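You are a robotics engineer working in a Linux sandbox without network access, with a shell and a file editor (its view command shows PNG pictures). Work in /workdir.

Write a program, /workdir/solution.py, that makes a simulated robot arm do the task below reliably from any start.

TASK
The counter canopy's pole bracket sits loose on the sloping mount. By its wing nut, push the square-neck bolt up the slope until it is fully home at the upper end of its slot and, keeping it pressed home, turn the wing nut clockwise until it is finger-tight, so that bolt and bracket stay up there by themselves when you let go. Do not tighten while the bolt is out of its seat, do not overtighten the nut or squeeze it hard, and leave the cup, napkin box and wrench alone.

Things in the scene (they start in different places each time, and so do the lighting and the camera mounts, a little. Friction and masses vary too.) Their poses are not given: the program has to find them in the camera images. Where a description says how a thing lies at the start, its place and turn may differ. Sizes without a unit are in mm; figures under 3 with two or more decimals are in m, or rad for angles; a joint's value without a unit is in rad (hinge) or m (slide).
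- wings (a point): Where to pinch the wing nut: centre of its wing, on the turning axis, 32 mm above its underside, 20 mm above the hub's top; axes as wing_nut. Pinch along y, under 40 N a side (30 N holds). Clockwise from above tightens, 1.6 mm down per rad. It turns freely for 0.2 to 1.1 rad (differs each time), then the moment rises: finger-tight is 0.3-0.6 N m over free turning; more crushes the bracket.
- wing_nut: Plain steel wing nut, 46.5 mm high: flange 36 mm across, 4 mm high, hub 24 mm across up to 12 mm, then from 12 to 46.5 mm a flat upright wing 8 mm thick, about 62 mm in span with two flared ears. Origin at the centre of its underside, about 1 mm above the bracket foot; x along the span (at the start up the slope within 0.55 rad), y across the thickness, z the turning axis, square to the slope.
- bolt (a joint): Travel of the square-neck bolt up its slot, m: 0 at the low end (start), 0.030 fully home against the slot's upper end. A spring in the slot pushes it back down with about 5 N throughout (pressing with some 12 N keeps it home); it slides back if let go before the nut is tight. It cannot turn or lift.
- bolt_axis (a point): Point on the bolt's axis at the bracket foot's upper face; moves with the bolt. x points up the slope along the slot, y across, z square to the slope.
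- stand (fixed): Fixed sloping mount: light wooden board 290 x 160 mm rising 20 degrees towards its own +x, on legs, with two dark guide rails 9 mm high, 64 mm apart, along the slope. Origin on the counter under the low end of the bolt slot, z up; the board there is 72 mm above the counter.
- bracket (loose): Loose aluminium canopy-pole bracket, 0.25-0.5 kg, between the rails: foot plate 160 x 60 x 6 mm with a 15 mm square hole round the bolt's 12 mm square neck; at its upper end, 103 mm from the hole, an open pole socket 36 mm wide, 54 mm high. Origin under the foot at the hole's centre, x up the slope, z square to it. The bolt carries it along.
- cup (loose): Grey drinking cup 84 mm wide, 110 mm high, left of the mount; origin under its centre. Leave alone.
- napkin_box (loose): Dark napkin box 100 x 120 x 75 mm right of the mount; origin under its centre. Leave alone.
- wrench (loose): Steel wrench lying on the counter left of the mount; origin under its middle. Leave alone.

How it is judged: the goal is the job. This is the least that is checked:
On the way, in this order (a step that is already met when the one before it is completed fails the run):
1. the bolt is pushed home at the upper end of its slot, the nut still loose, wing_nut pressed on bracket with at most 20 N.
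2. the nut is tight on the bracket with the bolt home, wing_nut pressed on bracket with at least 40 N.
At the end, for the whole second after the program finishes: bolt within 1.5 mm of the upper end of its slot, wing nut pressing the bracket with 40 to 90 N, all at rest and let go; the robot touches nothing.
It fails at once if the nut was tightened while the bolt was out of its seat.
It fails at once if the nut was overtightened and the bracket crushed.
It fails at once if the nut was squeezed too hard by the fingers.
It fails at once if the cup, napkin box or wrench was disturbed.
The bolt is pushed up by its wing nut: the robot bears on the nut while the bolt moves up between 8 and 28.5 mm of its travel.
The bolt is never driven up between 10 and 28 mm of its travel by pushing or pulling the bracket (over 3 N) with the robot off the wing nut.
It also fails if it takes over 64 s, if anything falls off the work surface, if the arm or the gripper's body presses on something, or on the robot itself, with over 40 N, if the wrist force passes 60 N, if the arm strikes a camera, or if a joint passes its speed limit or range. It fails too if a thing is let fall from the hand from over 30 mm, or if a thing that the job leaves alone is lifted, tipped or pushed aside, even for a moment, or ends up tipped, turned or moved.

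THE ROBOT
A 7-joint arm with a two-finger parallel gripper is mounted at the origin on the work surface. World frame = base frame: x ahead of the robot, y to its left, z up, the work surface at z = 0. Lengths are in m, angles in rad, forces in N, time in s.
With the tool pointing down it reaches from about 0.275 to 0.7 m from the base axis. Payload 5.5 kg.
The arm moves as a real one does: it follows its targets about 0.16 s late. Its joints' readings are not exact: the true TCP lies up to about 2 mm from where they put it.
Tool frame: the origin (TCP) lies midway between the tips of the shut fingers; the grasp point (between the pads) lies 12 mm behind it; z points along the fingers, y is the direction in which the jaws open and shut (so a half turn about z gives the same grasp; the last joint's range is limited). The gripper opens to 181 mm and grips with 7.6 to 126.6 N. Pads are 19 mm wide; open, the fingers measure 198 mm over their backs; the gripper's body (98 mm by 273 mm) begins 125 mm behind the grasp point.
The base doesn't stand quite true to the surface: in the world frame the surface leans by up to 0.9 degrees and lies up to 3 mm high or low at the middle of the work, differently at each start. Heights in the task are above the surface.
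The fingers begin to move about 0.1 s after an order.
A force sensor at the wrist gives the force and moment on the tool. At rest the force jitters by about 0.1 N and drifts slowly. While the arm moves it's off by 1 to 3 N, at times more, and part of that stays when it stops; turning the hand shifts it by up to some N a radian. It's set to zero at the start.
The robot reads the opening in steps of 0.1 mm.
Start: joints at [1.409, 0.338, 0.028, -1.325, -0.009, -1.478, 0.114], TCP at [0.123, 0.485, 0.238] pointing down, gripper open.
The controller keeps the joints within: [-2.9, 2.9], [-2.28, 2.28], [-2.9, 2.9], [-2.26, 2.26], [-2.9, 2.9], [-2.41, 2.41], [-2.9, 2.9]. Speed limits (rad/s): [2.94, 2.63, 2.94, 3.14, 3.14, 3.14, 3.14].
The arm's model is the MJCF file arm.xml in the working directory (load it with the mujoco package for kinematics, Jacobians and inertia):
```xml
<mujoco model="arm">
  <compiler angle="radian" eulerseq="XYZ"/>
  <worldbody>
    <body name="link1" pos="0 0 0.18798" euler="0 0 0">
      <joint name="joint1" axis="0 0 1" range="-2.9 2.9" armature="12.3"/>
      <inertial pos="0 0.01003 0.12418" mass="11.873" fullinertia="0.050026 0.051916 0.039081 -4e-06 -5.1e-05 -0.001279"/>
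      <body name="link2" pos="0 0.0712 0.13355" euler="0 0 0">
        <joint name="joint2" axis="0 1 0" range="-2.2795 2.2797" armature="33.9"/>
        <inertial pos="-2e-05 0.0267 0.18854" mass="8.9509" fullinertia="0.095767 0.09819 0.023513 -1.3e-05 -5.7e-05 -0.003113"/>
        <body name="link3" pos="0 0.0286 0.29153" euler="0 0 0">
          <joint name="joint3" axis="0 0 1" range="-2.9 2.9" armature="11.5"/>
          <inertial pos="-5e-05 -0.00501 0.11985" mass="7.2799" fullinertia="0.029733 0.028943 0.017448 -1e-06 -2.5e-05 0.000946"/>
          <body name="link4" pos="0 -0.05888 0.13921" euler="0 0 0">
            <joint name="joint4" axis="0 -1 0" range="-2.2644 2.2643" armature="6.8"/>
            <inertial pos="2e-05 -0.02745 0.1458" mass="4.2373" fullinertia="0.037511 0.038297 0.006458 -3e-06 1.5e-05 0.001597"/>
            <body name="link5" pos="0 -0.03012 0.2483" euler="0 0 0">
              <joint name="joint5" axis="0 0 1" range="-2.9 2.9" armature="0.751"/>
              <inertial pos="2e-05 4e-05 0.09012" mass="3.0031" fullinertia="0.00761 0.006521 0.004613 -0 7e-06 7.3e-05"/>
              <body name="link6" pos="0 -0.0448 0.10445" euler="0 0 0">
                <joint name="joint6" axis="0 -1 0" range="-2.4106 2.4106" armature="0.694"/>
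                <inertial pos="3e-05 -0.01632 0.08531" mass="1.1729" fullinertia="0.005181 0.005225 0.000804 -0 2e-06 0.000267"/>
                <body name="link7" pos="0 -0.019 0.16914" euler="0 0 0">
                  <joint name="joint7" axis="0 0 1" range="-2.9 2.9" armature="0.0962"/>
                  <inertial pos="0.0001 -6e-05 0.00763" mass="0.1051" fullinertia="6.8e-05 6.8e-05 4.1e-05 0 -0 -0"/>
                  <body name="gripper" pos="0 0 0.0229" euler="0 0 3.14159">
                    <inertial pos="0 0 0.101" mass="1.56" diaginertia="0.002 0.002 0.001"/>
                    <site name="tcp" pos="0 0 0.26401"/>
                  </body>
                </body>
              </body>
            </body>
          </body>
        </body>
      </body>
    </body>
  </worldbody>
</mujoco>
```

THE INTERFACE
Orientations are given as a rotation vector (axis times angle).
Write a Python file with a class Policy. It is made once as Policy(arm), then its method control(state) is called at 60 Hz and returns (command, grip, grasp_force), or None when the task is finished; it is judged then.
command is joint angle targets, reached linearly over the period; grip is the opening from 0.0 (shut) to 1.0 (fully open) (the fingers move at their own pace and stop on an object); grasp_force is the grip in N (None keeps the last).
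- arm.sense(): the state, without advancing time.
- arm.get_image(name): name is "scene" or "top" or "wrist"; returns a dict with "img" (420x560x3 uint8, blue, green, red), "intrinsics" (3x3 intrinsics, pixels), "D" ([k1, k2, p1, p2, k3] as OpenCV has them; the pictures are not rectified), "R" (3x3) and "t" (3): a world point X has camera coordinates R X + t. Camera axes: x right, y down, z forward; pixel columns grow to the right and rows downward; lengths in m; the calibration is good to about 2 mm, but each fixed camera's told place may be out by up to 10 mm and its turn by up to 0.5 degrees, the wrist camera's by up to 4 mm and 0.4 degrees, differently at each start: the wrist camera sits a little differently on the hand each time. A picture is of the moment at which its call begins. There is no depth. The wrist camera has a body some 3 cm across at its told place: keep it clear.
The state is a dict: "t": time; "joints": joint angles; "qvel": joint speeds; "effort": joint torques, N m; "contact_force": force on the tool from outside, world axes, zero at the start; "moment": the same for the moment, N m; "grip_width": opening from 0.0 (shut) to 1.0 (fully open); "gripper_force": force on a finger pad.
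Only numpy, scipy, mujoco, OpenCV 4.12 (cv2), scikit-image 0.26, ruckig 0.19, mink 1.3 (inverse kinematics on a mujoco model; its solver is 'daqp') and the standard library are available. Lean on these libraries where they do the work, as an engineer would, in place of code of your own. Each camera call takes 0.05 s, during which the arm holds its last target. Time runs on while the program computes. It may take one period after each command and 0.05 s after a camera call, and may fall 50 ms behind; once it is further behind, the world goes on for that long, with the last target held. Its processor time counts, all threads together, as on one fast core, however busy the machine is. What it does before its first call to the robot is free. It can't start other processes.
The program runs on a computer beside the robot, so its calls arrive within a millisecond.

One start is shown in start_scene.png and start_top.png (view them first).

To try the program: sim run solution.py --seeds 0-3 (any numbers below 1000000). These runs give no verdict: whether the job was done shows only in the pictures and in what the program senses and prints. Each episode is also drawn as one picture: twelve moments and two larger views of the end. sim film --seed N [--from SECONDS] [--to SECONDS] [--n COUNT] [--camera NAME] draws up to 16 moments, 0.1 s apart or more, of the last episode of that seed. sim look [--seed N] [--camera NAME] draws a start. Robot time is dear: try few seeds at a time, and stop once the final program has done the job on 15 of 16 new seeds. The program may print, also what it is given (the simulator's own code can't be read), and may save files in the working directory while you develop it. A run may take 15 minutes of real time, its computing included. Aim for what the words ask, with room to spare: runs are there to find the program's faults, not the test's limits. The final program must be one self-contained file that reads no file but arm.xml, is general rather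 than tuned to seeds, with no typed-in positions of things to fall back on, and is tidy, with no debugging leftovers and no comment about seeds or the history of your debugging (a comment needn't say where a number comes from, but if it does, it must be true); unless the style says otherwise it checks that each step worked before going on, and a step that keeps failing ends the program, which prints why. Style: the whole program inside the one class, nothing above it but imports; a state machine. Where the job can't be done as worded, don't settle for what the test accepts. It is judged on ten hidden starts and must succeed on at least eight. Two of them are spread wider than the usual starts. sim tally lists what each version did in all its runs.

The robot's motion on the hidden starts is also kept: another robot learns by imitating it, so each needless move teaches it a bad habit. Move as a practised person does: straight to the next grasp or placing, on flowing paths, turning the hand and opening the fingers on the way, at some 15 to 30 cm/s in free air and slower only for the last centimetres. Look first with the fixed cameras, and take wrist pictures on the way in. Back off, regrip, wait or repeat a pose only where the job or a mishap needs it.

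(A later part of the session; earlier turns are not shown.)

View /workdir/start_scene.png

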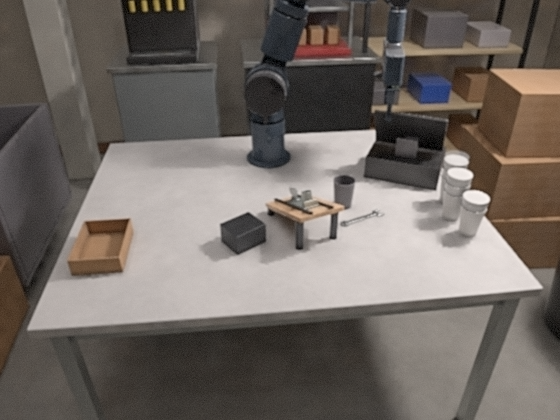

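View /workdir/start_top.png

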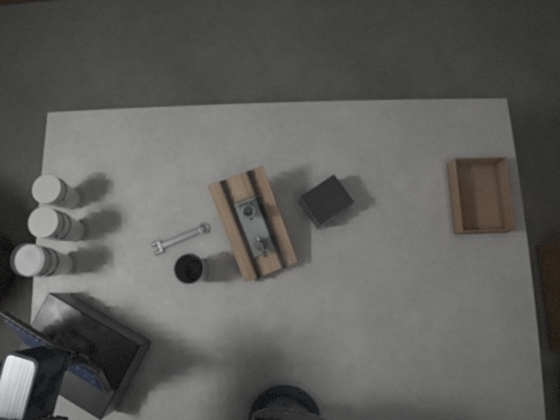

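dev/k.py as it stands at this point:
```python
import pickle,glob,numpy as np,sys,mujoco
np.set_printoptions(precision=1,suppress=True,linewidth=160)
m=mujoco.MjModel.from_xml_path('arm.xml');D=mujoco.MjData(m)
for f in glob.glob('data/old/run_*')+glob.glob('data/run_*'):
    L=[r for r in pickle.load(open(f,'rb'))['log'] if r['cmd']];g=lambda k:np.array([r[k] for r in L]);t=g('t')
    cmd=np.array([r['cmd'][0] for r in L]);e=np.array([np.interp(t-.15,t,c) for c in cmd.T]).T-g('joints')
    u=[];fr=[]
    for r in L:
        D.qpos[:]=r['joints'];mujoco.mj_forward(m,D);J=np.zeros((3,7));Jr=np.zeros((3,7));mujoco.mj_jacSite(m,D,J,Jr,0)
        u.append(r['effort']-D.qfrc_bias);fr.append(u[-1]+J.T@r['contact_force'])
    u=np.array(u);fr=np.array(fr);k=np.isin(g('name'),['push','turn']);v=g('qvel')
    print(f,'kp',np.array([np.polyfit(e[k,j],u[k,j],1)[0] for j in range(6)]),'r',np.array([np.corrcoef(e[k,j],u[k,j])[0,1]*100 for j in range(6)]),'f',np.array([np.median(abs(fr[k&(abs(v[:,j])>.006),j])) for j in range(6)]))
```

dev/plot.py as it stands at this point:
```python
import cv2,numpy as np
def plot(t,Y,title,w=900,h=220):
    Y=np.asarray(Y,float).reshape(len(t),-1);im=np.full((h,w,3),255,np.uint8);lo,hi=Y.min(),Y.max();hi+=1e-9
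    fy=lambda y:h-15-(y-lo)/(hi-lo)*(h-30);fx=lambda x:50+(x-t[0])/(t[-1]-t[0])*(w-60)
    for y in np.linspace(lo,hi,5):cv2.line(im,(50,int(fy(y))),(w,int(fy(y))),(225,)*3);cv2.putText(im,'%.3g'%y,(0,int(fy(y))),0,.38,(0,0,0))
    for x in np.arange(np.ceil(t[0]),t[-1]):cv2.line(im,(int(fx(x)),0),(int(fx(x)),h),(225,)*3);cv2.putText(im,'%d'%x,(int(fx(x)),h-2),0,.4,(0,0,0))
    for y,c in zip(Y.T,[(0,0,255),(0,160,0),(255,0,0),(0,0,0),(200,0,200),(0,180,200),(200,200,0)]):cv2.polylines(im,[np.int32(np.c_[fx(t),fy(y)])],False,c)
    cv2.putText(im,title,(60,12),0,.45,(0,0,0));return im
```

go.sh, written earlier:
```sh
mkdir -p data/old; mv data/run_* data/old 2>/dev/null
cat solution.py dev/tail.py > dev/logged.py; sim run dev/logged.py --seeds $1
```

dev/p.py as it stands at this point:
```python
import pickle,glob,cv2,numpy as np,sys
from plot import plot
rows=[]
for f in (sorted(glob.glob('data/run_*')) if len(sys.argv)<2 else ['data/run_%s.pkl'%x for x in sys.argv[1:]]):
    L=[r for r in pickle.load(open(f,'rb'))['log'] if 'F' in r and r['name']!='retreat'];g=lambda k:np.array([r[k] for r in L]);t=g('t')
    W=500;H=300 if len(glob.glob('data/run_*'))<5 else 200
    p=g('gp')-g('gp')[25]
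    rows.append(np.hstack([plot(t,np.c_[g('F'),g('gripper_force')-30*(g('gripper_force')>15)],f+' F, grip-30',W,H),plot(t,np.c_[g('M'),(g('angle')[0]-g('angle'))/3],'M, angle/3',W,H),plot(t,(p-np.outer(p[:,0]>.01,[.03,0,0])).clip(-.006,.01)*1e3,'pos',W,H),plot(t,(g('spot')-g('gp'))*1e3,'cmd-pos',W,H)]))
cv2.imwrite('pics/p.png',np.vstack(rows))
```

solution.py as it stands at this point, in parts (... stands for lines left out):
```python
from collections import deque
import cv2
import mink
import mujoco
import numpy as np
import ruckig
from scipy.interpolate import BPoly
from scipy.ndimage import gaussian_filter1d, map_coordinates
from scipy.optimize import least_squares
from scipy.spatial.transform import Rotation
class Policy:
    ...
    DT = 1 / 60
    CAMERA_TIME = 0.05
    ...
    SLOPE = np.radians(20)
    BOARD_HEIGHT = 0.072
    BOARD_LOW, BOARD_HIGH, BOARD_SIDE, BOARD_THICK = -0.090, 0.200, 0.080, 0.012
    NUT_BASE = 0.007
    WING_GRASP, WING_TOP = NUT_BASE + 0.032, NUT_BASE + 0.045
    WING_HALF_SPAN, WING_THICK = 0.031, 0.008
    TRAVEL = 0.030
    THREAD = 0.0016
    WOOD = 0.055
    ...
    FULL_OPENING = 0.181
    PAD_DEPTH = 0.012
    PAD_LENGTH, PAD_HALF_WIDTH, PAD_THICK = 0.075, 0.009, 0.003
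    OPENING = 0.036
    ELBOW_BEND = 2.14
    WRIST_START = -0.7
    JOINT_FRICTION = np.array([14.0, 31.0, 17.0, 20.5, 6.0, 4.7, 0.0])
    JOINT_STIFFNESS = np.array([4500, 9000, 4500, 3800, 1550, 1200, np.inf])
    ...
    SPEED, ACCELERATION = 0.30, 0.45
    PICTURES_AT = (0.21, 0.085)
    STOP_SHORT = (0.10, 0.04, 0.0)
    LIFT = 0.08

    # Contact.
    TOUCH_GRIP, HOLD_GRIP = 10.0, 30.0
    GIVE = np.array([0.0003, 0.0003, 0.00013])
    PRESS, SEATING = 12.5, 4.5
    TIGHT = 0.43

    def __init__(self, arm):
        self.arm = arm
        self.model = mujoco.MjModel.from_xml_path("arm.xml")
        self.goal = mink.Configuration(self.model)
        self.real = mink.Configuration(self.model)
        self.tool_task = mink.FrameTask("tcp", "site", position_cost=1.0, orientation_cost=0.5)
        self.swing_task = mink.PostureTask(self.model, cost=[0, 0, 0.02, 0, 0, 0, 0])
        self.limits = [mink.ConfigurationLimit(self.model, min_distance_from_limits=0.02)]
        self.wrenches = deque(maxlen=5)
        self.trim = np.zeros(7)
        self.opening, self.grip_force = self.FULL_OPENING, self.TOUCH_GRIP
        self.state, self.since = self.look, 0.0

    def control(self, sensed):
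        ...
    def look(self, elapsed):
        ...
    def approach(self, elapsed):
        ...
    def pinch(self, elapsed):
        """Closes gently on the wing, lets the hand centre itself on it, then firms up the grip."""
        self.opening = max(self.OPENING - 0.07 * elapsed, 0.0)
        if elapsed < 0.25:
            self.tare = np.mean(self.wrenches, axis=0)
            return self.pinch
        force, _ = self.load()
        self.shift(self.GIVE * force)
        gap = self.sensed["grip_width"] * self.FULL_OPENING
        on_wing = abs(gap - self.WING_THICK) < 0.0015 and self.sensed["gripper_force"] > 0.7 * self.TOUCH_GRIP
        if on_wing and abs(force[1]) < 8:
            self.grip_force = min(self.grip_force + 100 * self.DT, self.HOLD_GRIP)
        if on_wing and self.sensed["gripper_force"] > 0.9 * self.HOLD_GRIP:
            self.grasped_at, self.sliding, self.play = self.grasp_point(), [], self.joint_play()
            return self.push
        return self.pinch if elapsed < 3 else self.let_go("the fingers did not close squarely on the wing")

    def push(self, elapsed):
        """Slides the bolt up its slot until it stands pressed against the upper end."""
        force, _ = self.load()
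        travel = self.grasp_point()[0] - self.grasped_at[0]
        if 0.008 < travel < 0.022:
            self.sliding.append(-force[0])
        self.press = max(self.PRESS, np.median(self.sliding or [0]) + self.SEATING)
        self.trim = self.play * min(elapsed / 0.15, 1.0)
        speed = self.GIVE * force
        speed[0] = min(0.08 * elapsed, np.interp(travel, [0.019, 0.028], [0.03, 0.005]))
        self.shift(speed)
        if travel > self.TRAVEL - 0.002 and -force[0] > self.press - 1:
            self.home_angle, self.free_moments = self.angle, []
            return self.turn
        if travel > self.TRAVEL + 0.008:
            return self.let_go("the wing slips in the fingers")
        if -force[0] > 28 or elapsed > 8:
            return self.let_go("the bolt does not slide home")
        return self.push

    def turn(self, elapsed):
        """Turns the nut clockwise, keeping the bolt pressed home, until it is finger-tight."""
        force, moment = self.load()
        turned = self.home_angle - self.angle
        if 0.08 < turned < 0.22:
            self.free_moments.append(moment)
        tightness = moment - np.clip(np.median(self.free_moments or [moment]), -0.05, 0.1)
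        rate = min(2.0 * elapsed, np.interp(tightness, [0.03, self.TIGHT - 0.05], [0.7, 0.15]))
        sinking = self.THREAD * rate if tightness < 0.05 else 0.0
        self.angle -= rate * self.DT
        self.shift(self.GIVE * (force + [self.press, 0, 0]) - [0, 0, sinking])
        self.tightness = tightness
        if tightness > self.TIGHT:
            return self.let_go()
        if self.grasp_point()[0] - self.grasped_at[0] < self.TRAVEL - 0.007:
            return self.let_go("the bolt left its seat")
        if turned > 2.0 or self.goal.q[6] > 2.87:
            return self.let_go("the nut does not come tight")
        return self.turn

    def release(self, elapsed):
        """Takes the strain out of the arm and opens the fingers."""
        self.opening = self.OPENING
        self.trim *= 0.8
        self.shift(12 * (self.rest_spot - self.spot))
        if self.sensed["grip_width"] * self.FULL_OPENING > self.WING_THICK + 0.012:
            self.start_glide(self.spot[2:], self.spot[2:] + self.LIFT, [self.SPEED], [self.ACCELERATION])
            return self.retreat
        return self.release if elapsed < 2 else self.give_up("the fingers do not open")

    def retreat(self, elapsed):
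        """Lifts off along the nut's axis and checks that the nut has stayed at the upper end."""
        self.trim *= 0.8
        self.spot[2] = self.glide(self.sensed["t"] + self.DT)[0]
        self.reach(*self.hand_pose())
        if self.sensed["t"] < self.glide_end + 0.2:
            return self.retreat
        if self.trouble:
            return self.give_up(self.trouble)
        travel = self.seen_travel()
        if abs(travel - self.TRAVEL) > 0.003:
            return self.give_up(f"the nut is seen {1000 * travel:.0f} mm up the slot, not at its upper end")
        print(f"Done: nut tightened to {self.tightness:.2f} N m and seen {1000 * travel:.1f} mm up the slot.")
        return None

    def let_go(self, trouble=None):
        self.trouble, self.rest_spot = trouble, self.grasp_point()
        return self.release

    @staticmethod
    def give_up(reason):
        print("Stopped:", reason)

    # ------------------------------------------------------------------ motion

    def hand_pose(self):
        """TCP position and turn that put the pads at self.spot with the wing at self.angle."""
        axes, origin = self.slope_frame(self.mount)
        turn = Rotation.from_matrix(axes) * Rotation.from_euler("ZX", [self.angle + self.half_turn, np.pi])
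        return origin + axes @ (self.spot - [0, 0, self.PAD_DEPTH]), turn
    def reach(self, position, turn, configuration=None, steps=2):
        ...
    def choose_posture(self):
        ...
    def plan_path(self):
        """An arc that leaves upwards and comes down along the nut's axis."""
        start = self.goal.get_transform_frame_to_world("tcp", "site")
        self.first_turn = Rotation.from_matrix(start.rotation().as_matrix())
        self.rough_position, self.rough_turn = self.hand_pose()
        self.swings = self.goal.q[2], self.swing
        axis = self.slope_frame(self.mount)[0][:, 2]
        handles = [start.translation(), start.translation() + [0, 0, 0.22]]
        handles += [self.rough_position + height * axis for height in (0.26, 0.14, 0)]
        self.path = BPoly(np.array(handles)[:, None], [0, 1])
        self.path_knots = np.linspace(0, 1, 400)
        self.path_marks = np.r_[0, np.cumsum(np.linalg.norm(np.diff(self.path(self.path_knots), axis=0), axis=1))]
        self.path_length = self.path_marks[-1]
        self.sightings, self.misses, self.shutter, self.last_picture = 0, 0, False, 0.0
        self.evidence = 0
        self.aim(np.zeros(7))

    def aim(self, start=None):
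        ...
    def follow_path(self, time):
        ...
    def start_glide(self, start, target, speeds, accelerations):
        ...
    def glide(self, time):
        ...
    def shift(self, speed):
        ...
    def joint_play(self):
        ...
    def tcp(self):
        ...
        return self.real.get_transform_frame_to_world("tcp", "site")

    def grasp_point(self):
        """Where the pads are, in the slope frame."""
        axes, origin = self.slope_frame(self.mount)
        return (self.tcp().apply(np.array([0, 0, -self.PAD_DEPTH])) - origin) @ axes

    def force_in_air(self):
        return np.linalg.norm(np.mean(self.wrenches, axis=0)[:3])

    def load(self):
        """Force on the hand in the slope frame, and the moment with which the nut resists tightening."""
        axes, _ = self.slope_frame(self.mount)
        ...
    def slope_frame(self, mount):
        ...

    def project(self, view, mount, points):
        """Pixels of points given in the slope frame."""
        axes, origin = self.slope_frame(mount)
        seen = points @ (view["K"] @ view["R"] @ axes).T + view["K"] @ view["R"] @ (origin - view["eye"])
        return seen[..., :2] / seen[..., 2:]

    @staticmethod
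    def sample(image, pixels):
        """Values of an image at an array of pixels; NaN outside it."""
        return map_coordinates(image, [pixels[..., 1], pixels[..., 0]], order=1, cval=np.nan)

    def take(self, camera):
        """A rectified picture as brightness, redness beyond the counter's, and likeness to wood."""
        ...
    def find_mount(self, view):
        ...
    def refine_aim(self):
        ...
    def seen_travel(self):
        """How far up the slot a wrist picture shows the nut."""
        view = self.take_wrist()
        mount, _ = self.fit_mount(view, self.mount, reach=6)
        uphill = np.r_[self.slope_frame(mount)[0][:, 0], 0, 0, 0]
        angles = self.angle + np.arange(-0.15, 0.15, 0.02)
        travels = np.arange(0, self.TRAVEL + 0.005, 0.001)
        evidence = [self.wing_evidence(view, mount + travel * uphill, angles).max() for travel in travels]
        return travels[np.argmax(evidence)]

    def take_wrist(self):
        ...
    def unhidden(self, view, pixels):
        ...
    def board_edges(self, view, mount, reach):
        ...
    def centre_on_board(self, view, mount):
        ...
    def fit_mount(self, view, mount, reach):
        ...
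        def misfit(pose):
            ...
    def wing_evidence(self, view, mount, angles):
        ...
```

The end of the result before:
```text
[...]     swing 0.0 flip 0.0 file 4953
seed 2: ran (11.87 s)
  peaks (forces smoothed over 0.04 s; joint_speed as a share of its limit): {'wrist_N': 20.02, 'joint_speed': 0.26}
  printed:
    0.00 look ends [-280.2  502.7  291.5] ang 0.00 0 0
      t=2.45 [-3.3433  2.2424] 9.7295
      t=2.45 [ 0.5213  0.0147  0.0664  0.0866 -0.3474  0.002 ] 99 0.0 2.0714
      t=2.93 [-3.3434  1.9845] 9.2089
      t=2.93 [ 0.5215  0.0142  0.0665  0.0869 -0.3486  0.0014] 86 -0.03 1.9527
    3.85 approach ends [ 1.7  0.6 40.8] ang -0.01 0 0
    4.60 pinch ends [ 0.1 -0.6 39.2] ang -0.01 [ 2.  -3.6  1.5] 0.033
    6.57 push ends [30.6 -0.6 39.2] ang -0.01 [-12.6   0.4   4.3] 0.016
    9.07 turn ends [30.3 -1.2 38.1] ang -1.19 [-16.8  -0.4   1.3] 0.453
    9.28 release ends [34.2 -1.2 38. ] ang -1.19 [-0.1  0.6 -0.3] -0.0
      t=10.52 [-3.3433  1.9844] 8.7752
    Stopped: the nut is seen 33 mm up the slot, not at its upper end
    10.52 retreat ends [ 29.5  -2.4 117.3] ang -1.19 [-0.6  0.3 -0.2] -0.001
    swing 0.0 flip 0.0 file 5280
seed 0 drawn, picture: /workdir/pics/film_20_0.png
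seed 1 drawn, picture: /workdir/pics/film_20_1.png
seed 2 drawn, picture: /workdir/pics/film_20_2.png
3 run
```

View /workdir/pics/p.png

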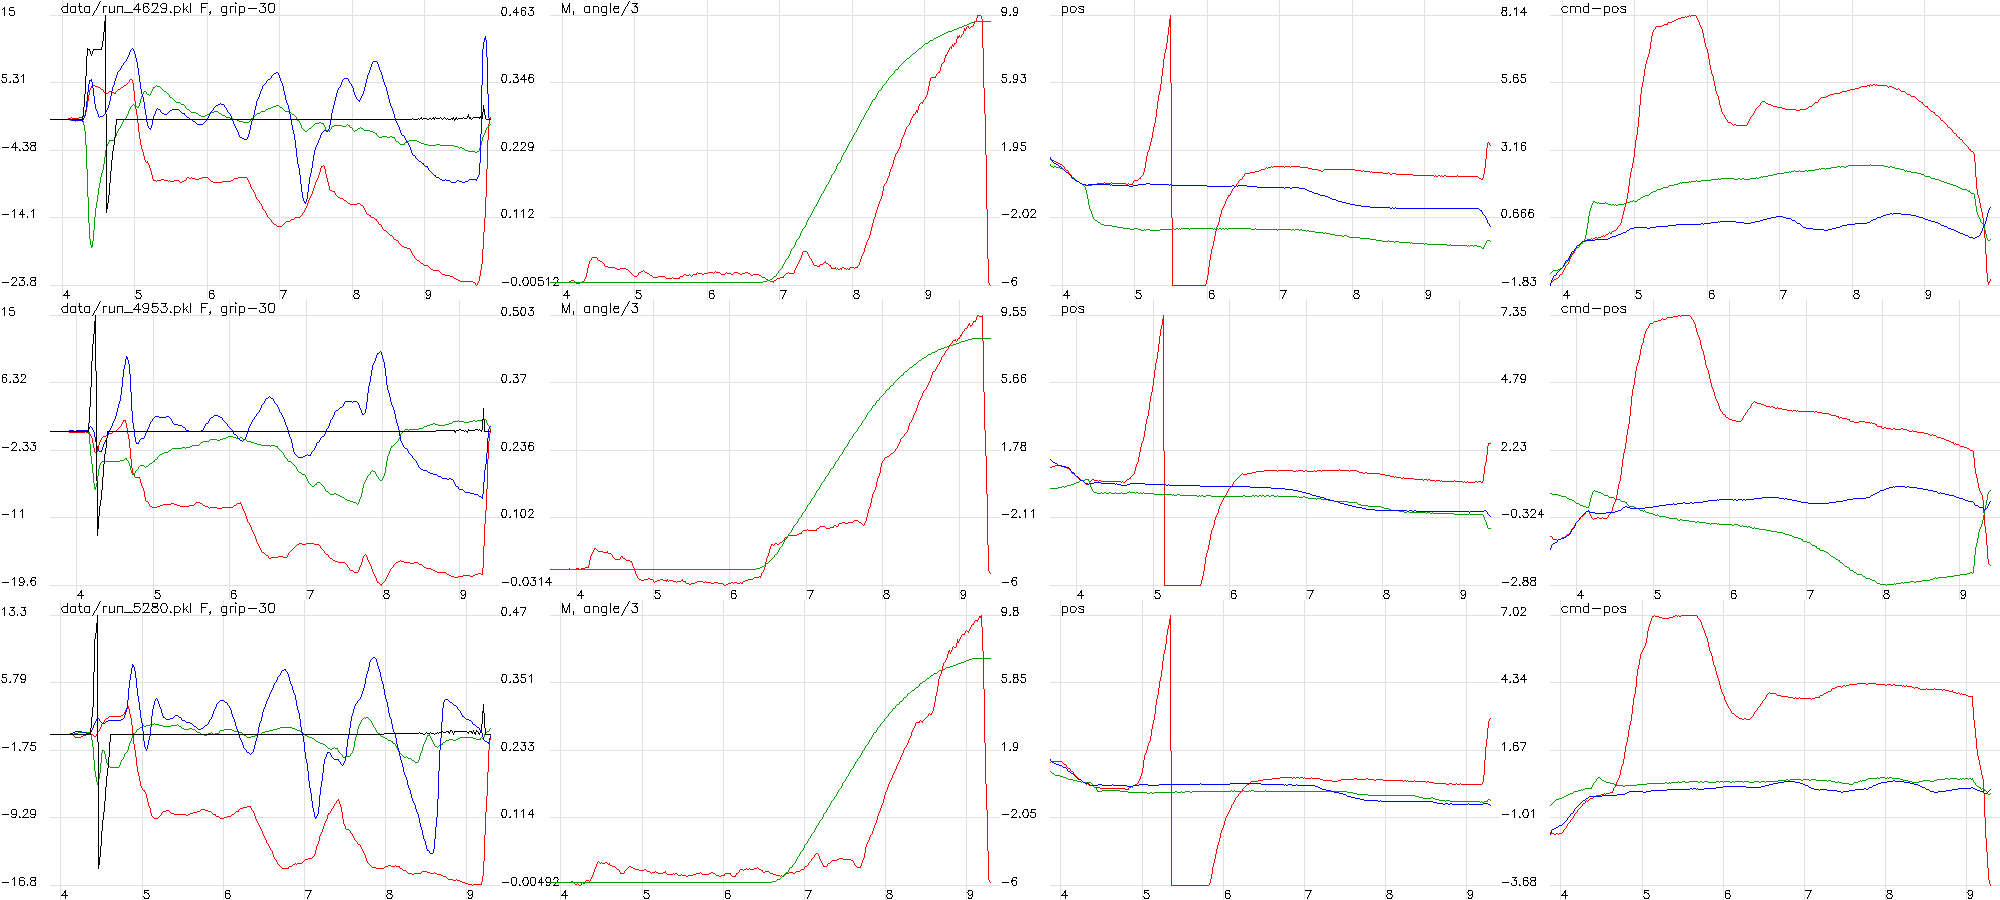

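```bash
cd /workdir; cat > dev/k.py <<'E'
import pickle,glob,numpy as np,sys,mujoco
np.set_printoptions(precision=4,suppress=True,linewidth=160)
for f in glob.glob('data/old/run_*')+glob.glob('data/run_*'):
    A=pickle.load(open(f,'rb'))['log']
    L=[r for r in A if r['name']=='turn'];g=lambda k:np.array([r[k] for r in L]);M=g('M');F=g('F');q=np.convolve(g('joints')[:,6],np.ones(5)/5)[:len(M)]
    k=M>.16;X=np.c_[q[k]-q[k][0],F[k,2],np.ones(k.sum())];c=np.linalg.lstsq(X,M[k],rcond=None)[0];print(f,c,(X@c-M[k]).std(),F[k,2].std())
    if 'old' not in f:
        i=[r['name'] for r in A].index('release')
        for r in A[i-2:i+14]:print('  %.2f %.1f %.1f'%(r['t'],r['gripper_force'],r['grip_width']*181),np.round(r['contact_force'],1),np.round(r['M'],2))
E
python dev/k.py
```

```text
data/old/run_4953.pkl [0.7941 0.0034 0.0622] 0.019117816113161625 32.33924986605109
data/old/run_4629.pkl [0.5633 0.0046 0.3253] 0.003928931930785744 11.470368571251775
data/old/run_5280.pkl [0.7485 0.0024 0.0967] 0.04319589655655222 25.42895086605496
data/run_4953.pkl [1.0616 0.0102 0.0597] 0.0041857731443996045 5.37334063382337
  9.17 30.2 8.1 [-12.2  -8.5 -14.3] 0.48
  9.18 30.2 8.1 [-12.1  -8.2 -14.1] 0.49
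  9.20 30.2 8.1 [-11.8  -8.2 -14.3] 0.49
  9.22 30.3 8.1 [-12.   -8.2 -14.1] 0.49
  9.23 30.3 8.1 [-12.   -8.1 -14. ] 0.5
  9.25 30.2 8.1 [-11.8  -8.1 -14.6] 0.5
  9.27 30.3 8.1 [-12.1  -8.2 -14.7] 0.5
  9.28 30.0 8.1 [-12.   -8.2 -14.9] 0.5
  9.30 30.3 8.1 [-12.   -8.1 -14.8] 0.5
  9.32 3.0 8.9 [-7.9 -3.4 -6.4] 0.4
  9.33 0.0 10.5 [0.2 1.7 2.3] 0.3
  9.35 0.0 12.8 [-2.  -0.1 -1. ] 0.2
  9.37 0.0 15.4 [ 0.4 -0.4  0.4] 0.1
  9.38 0.0 18.4 [-0.3  1.1  0.7] -0.0
  9.40 0.0 21.6 [-0.1  0.1 -0.4] -0.01
  9.42 0.0 24.9 [-0.1  0.7  0.3] -0.01
data/run_4629.pkl [0.9294 0.007  0.1246] 0.004693108223057834 4.14992467570164
  9.67 30.3 8.1 [-19.6  -1.9 -15.8] 0.45
  9.68 30.3 8.1 [-19.4  -1.8 -15.9] 0.45
  9.70 30.2 8.1 [-19.5  -1.7 -16.2] 0.45
  9.72 30.3 8.1 [-19.9  -1.7 -16.2] 0.45
  9.73 30.3 8.2 [-18.9  -1.4 -14.7] 0.46
  9.75 30.1 8.1 [-17.4  -1.2 -10.9] 0.46
  9.77 30.4 8.2 [-19.8   0.4  -1.4] 0.46
  9.78 30.2 8.2 [-24.8   1.6  11.1] 0.46
  9.80 30.1 8.2 [-29.1   3.5  26. ] 0.45
  9.82 2.0 9.1 [-6.7 -2.1 -1.1] 0.36
  9.83 0.3 10.8 [-0.6 -0.6  0.6] 0.27
  9.85 0.0 13.0 [ 0.9 -1.8  0.9] 0.17
  9.87 0.0 15.7 [ 1.  -1.1  0.3] 0.08
  9.88 0.0 18.6 [ 1.2 -1.4  0.6] -0.0
  9.90 0.0 21.8 [ 0.2 -1.3  0.2] -0.01
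  9.92 0.0 25.0 [ 0.4 -1.   0.2] -0.01
data/run_5280.pkl [0.7202 0.003  0.1548] 0.005882526848669658 5.903599424288019
  9.05 30.3 8.1 [-16.1  -2.2  -4.4] 0.45
  9.07 30.1 8.1 [-15.8  -2.3  -4.7] 0.45
  9.08 30.4 8.1 [-15.9  -2.1  -4.7] 0.45
  9.10 30.0 8.1 [-15.7  -2.5  -4.9] 0.46
  9.12 30.4 8.1 [-15.7  -2.2  -4.7] 0.46
  9.13 30.3 8.1 [-15.9  -2.3  -5.3] 0.46
  9.15 30.0 8.2 [-15.6  -2.6  -5.4] 0.47
  9.17 30.3 8.1 [-15.7  -2.1  -5.4] 0.47
  9.18 30.4 8.2 [-15.8  -1.2  -5.5] 0.47
  9.20 3.3 9.1 [-8.4 -2.7 -6.5] 0.39
  9.22 1.4 10.7 [-3.3  1.1 -1.8] 0.29
  9.23 0.0 13.0 [-0.   0.  -0.6] 0.2
  9.25 0.0 15.5 [0.9 0.1 0.3] 0.1
  9.27 0.0 18.5 [1.5 0.6 0.6] 0.01
  9.28 0.0 21.6 [ 1.  -0.5  0.6] -0.0
  9.30 0.0 25.0 [1.  0.2 0.6] -0.0
```

```bash
cd /workdir; python - <<'E'
s=open('solution.py').read()
def rep(a,b):
    global s
    assert a in s,a
    s=s.replace(a,b)
rep("self.shift(self.GIVE * force)","self.shift(self.give(force))")
rep("speed = self.GIVE * force","speed = self.give(force)")
rep("self.GIVE * (force + [self.press, 0, 0])","self.give(force + [self.press + 1, 0, 0])")
rep("[0.0003, 0.0003, 0.00013]","[0.0007, 0.0007, 0.00017]")
rep("    PRESS, SEATING = 12.5, 4.5\n    TIGHT = 0.43","    FORCE_SLACK = 1.5\n    PRESS, SEATING = 12.0, 3.5\n    TIGHT = 0.44\n    MOMENT_PER_THRUST = 0.004\n    ATTEMPTS = 3")
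rep("-force[0] > self.press - 1:","-force[0] > self.press:")
rep("self.angle, []\n","self.angle, deque(maxlen=15)\n")
rep('''        if 0.08 < turned < 0.22:
            self.free_moments.append(moment)
        tightness = moment - np.clip(np.median(self.free_moments or [moment]), -0.05, 0.1)
''','''        tightness = moment - np.clip(np.median(self.free_moments or [moment]), -0.05, 0.12)
        if turned > 0.12 and (turned < 0.22 or tightness < 0.03):
            self.free_moments.append(moment)
        if tightness > 0.15:
            tightness -= self.MOMENT_PER_THRUST * force[2]  # bearing down on a seated nut adds friction
''')
a=s.index('    def release(');b=s.index('    @staticmethod\n    def give_up')
s=s[:a]+'''    def release(self, elapsed):
        """Holds still until the fingers are off the wing."""
        self.opening = self.OPENING
        if self.sensed["grip_width"] * self.FULL_OPENING > self.WING_THICK + 0.002:
            self.start_glide(self.spot[2:], self.spot[2:] + self.LIFT, [self.SPEED], [self.ACCELERATION])
            return self.retreat
        return self.release if elapsed < 2 else self.give_up("the fingers do not open")

    def retreat(self, elapsed):
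        """Lets the strain out of the arm, lifts off along the nut's axis and checks that the nut stays up."""
        self.trim *= 0.8
        self.spot[:2] += 0.2 * (self.rest_spot - self.spot)[:2]
        self.spot[2] = self.glide(self.sensed["t"] + self.DT)[0]
        self.reach(*self.hand_pose())
        if self.sensed["t"] < self.glide_end + 0.15:
            return self.retreat
        if self.trouble:
            if not self.may_retry:
                return self.give_up(self.trouble)
            print("Trying again:", self.trouble)
            self.plan_path()
            return self.approach
        travel = self.seen_travel()
        if travel < self.TRAVEL - 0.005:
            return self.give_up(f"the nut has slid back to {1000 * travel:.0f} mm up the slot")
        print(f"Done: nut tightened to {self.tightness:.2f} N m and seen about {1000 * travel:.0f} mm up the slot.")
        return None

    def let_go(self, trouble=None):
        """Ends the grasp. After trouble the job starts afresh, unless the nut has already been turned."""
        self.trouble, self.rest_spot = trouble, self.grasp_point()
        self.may_retry = self.state != self.turn and self.attempts < self.ATTEMPTS
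        return self.release

'''+s[b:]
rep('''        start = self.goal.get_transform_frame_to_world("tcp", "site")
''','''        self.attempts += 1
        self.spot, self.grip_force = np.array([0, 0, self.WING_GRASP]), self.TOUCH_GRIP
        start = self.goal.get_transform_frame_to_world("tcp", "site")
''')
rep("        self.trim = np.zeros(7)\n","        self.trim = np.zeros(7)\n        self.attempts = 0\n")
rep("        return travels[np.argmax(evidence)]","        return travels[gaussian_filter1d(evidence, 2.0).argmax()]")
rep("np.arange(0, self.TRAVEL + 0.005, 0.001)","np.arange(0, self.TRAVEL + 0.008, 0.001)")
rep("    def force_in_air(","""    def give(self, force):
        \"\"\"Velocity with which the hand yields to an unwanted force.\"\"\"
        return self.GIVE * (force - np.clip(force, -self.FORCE_SLACK, self.FORCE_SLACK))

    def force_in_air(""")
open('solution.py','w').write(s)
E
sed -i "s/g('gripper_force')-30\*(g('gripper_force')>15)/np.maximum(g('gripper_force')-30,0)/" dev/p.py
sh dev/go.sh 4-7; python dev/p.py
```

View /workdir/pics/p.png

```text
seed 4: ran (12.0 s)
  peaks (forces smoothed over 0.04 s; joint_speed as a share of its limit): {'wrist_N': 26.23, 'joint_speed': 0.26}
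  printed:
    0.00 look ends [-474.7  325.3  362.2] ang 0.00 0 0
      t=2.52 [1.6721 1.8442] 6.2054
      t=2.52 [ 0.5755  0.0042  0.0667 -0.2866 -0.3445  0.    ] 82 0.19 2.0351
      t=3.00 [1.672  1.8442] 6.0867
      t=3.00 [ 5.758e-01  2.800e-03  6.640e-02 -2.851e-01 -3.426e-01 -2.000e-04] 71 0.19 1.7411
    3.92 approach ends [ 0.6  1.  40.5] ang 0.19 0 0
    4.73 pinch ends [ 0.7 -2.4 39. ] ang 0.19 [-2.4 -0.3  9.7] -0.019
    6.65 push ends [31.1 -2.6 39.1] ang 0.19 [-14.    1.8   4.5] 0.005
    9.32 turn ends [32.7  0.6 37.5] ang -1.19 [-12.8   1.9  -0.7] 0.434
    9.47 release ends [33.2  0.7 37.7] ang -1.19 [-8.1  1.1 -0.3] 0.285
      t=10.65 [1.6721 1.8441] 7.1053
    Done: nut tightened to 0.44 N m and seen about 32 mm up the slot.
    10.65 retreat ends [ 32.3  -1.  118.1] ang -1.19 [ 0.3  0.2 -0.1] -0.008
    swing 0.0 flip 0.0 file 5700
seed 5: ran (10.53 s)
  peaks (forces smoothed over 0.04 s; joint_speed as a share of its limit): {'wrist_N': 21.89, 'joint_speed': 0.51}
  printed:
    0.00 look ends [-382.7  149.4  328.7] ang 0.00 0 0
      t=2.03 [3.3441 2.3993] 7.6726
      t=2.03 [ 5.131e-01  1.822e-01  6.780e-02 -3.402e-01 -3.494e-01  4.000e-04] 40 -0.23 2.4679
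      t=2.52 [3.344  2.3991] 7.3945
      t=2.52 [ 5.141e-01  1.815e-01  6.790e-02 -3.420e-01 -3.487e-01  2.000e-04] 55 -0.23 2.5595
    3.43 approach ends [ 0.4  1.3 40.9] ang -0.23 0 0
    4.18 pinch ends [-0.1 -0.6 38.9] ang -0.23 [-3.5 -3.9 16.2] 0.012
    6.00 push ends [30.3 -0.6 38.9] ang -0.23 [-12.7   1.3   3.9] 0.013
    7.85 turn ends [30.5 -0.5 38.1] ang -1.16 [-12.5  -0.7   5.9] 0.501
    8.00 release ends [30.7 -0.4 38.1] ang -1.16 [-7.1 -0.6  3. ] 0.328
      t=9.18 [3.3441 2.3993] 6.0635
    Done: nut tightened to 0.45 N m and seen about 30 mm up the slot.
    9.18 retreat ends [ 30.5  -1.3 118. ] ang -1.16 [0.3 0.6 0.5] 0.015
    swing 0.0 flip 3.141592653589793 file 5131
seed 6: ran (11.07 s)
  peaks (forces smoothed over 0.04 s; joint_speed as a share of its limit): {'wrist_N': 29.09, 'joint_speed': 0.41}
  printed:
    0.00 look ends [-368.7  501.8  323.7] ang 0.00 0 0
      t=2.60 [-3.0648  2.249 ] 6.6395
      t=2.60 [ 4.524e-01 -1.059e-01  7.290e-02 -2.376e-01 -3.438e-01 -3.000e-04] 91 -0.42 1.9887
      t=3.08 [-3.0647  2.2489] 7.693
      t=3.08 [ 0.4526 -0.1074  0.0732 -0.2405 -0.3445 -0.0007] 72 -0.41 1.3403
    4.00 approach ends [ 1.8  1.  40.8] ang -0.42 0 0
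    4.75 pinch ends [-0.3 -0.6 39.1] ang -0.42 [-1.3 -0.8  4.7] 0.024
    6.70 push ends [30.2 -0.8 38.8] ang -0.42 [-12.4   0.7   2.6] 0.003
    8.38 turn ends [31.   0.3 38.3] ang -1.19 [-13.1  -7.3 -17.6] 0.41
    8.53 release ends [31.7  0.5 38.3] ang -1.19 [-13.2  -4.    4.2] 0.329
      t=9.72 [-3.0647  2.2489] 9.0193
    Done: nut tightened to 0.44 N m and seen about 33 mm up the slot.
    9.72 retreat ends [ 2.980e+01 -1.000e-01  1.176e+02] ang -1.19 [-0.3 -0.3 -0.1] 0.001
    swing -0.4 flip 0.0 file 4509
seed 7: ran (10.77 s)
  peaks (forces smoothed over 0.04 s; joint_speed as a share of its limit): {'wrist_N': 23.12, 'joint_speed': 0.47}
  printed:
    0.00 look ends [-379.8  133.8  327.7] ang 0.00 0 0
      t=2.00 [-1.9505  0.2121] 8.6436
      t=2.00 [ 4.768e-01  1.497e-01  7.060e-02 -4.887e-01 -3.493e-01  2.000e-04] 41 -0.19 2.013
      t=2.48 [-1.9503  0.4701] 8.5773
      t=2.48 [ 4.772e-01  1.484e-01  7.020e-02 -4.874e-01 -3.492e-01  1.000e-04] 55 -0.22 2.2583
    3.40 approach ends [ 0.4  1.5 41.1] ang -0.21 0 0
    4.15 pinch ends [-0.1 -0.4 39. ] ang -0.21 [-3.1 -4.1 14.4] -0.002
    5.98 push ends [30.5 -0.7 39.1] ang -0.21 [-14.2   0.7   3.8] 0.01
    8.08 turn ends [31.1 -0.  38.2] ang -1.22 [-15.1   0.8   0.2] 0.465
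    8.23 release ends [31.4 -0.  38.3] ang -1.22 [-9.1  0.3 -0.8] 0.302
      t=9.42 [-1.9504  0.2121] 8.6726
    Done: nut tightened to 0.44 N m and seen about 29 mm up the slot.
    9.42 retreat ends [ 31.2  -0.6 118.2] ang -1.22 [ 0.3 -0.2 -0.2] 0.001
    swing 0.0 flip 3.141592653589793 file 4730
seed 4 drawn, picture: /workdir/pics/film_24_4.png
seed 5 drawn, picture: /workdir/pics/film_24_5.png
seed 6 drawn, picture: /workdir/pics/film_24_6.png
seed 7 drawn, picture: /workdir/pics/film_24_7.png
4 run
```

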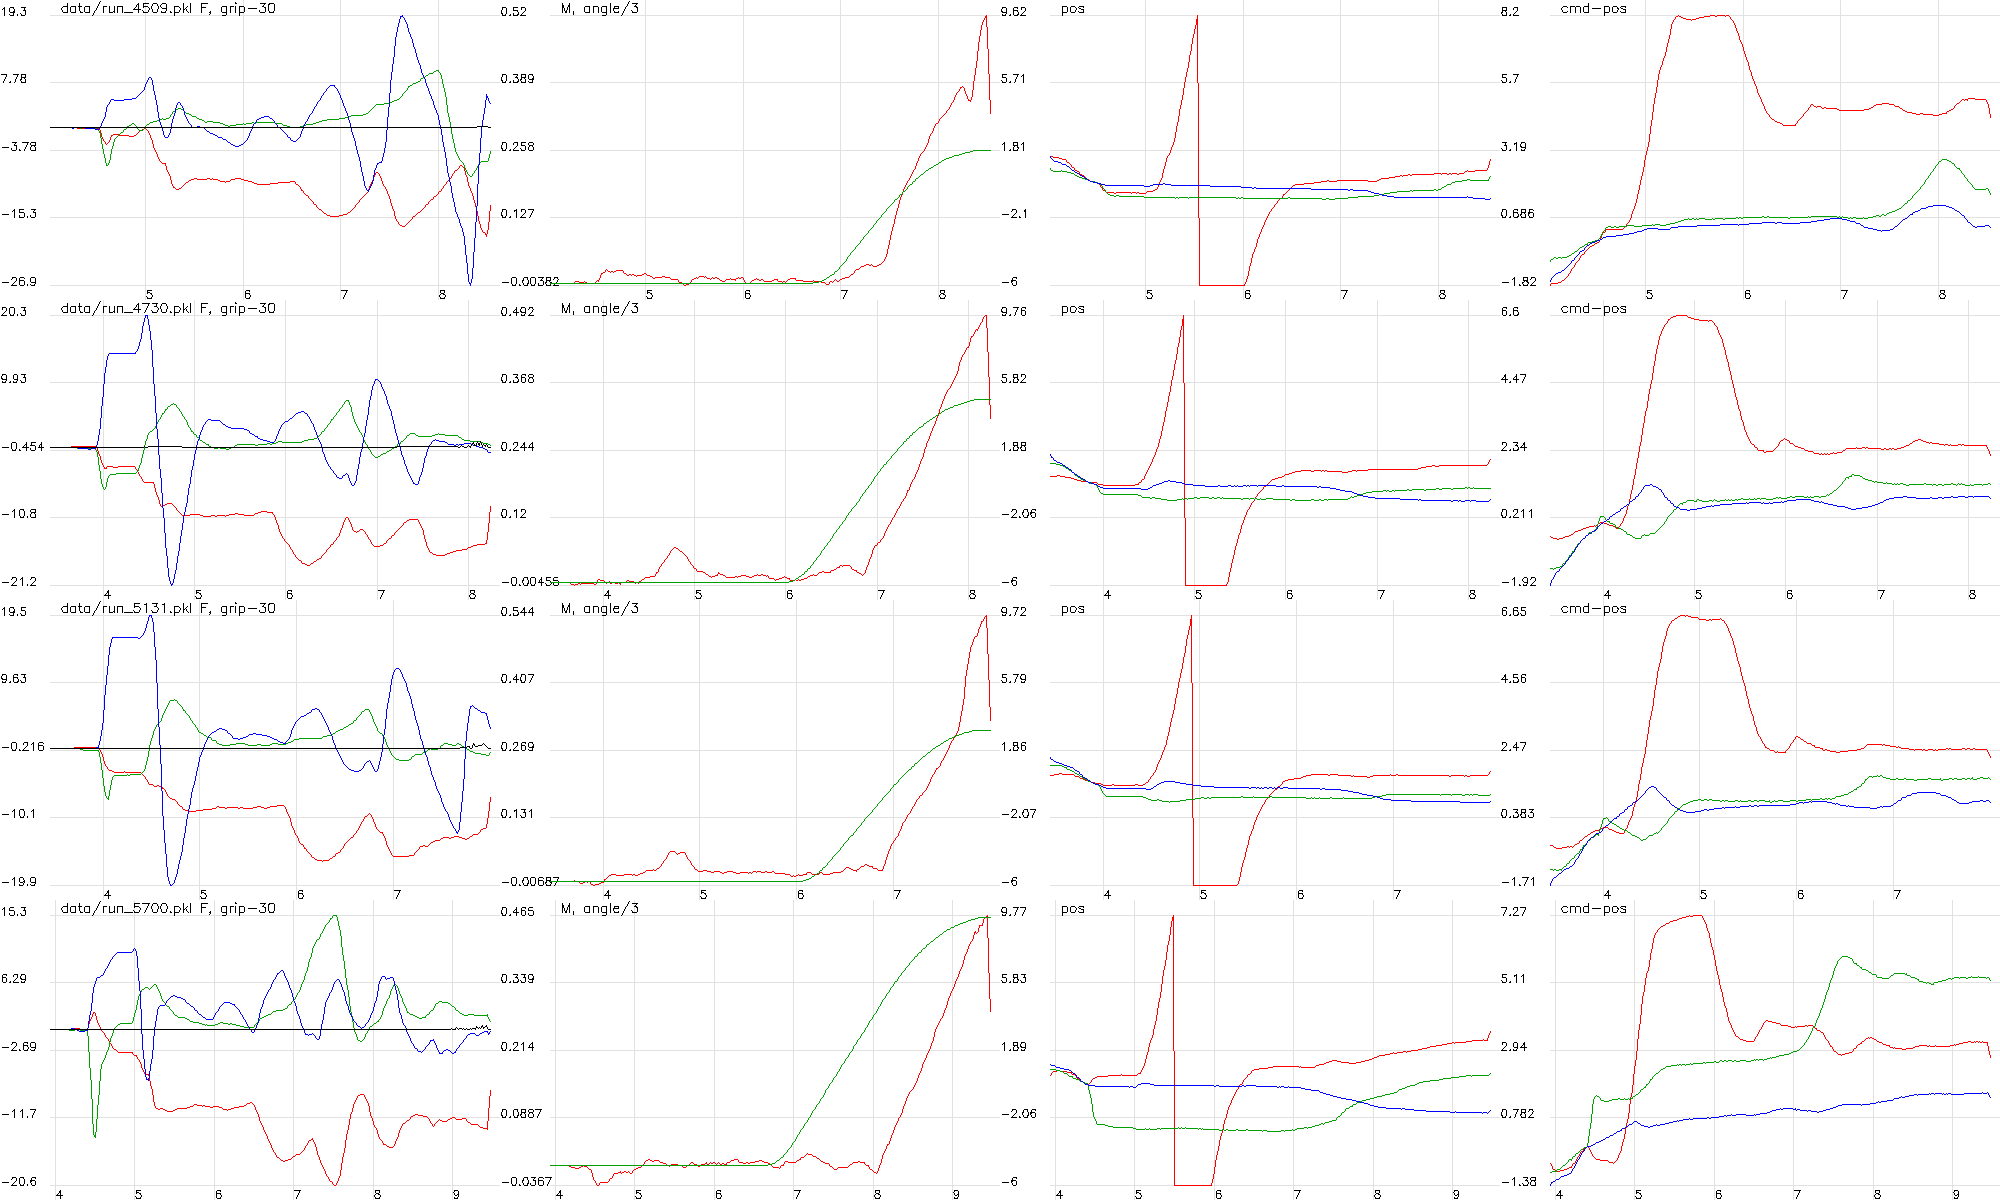

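```bash
cd /workdir; cat > dev/re.py_ <<'E'
E
rm dev/re.py_; cat > dev/replay.py <<'E'
import sys;sys.path.insert(0,'.')
import pickle,glob,cv2,numpy as np,time
from solution import Policy
from plot import plot
np.set_printoptions(precision=4,suppress=True,linewidth=160)
class A:
    def get_image(s,n):return s.c
class Q(Policy):
    def note(s,*a):print('   ',*a)
a=A();P=Q(a);rows=[]
for f in sys.argv[1:]:
    d=pickle.load(open(f,'rb'));a.c=d['pics'][0][2];m=P.find_mount(P.take('top'));row=[];ev=[];print(f)
    for i,(n,st,c) in enumerate(d['pics'][1:3]):
        a.c=c;P.sensed=st;v=P.take_wrist()
        if i==0:m=P.centre_on_board(v,m);m,n=P.fit_mount(v,m,7)
        m,n=P.fit_mount(v,m,4);an=np.arange(-.8,.8,.01);e=P.wing_evidence(v,m,an);ev.append(e);print('  ',m,n,an[e.argmax()])
        im=cv2.undistort(c['img'],c['intrinsics'],np.array(c['D']))
        uv=np.dstack(np.meshgrid(np.arange(560),np.arange(420)));im[~P.unhidden(v,uv),1]+=25
        for p in P.board_edges(v,m,4)[1]:cv2.circle(im,np.int32(p+.5),1,(0,0,255),-1)
        for p in v['fingertips']:cv2.circle(im,np.int32(p+.5),1,(0,255,255),-1)
        x,y=-np.mgrid[-165:165,-125:125]*.00025
        pl=cv2.remap(v['grey'],P.project(v,m,np.dstack([x,y,x*0+.052])).astype(np.float32),None,cv2.INTER_CUBIC).clip(0,255).astype(np.uint8);pl=cv2.cvtColor(pl,8)
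        th=an[e.argmax()]
        for r in(-130,0,130):cv2.circle(pl,(int(125-r*np.sin(th)),int(165-r*np.cos(th))),2,(0,0,255),-1)
        row+=[im[:330],pl]
    rows.append(np.hstack(row+[plot(an,np.array(ev).T,'',300,330)]))
cv2.imwrite('pics/w.png',np.vstack(rows))
E
python dev/replay.py data/run_*
```

View /workdir/pics/w.png

```text
data/run_4509.pkl
    [-3.0648  2.249 ] 6.639495
   [ 0.4524 -0.1059  0.0729 -0.2376 -0.3438 -0.0003] 91 -0.4199999999999997
    [-3.0647  2.2489] 7.693037
   [ 0.4526 -0.1074  0.0732 -0.2405 -0.3445 -0.0007] 72 -0.4099999999999997
data/run_4730.pkl
    [-1.9505  0.2121] 8.64364
   [ 0.4768  0.1497  0.0706 -0.4887 -0.3493  0.0002] 41 -0.1899999999999995
    [-1.9503  0.4701] 8.577319
   [ 0.4772  0.1484  0.0702 -0.4874 -0.3492  0.0001] 55 -0.21999999999999953
data/run_5131.pkl
    [3.3441 2.3993] 7.672573
   [ 0.5131  0.1822  0.0678 -0.3402 -0.3494  0.0004] 40 -0.22999999999999954
    [3.344  2.3991] 7.3945055
   [ 0.5141  0.1815  0.0679 -0.342  -0.3487  0.0002] 55 -0.22999999999999954
data/run_5700.pkl
    [1.6721 1.8442] 6.205383
   [ 0.5755  0.0042  0.0667 -0.2866 -0.3445  0.    ] 82 0.19000000000000083
    [1.672  1.8442] 6.0867414
   [ 0.5758  0.0028  0.0664 -0.2851 -0.3426 -0.0002] 71 0.19000000000000083
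```

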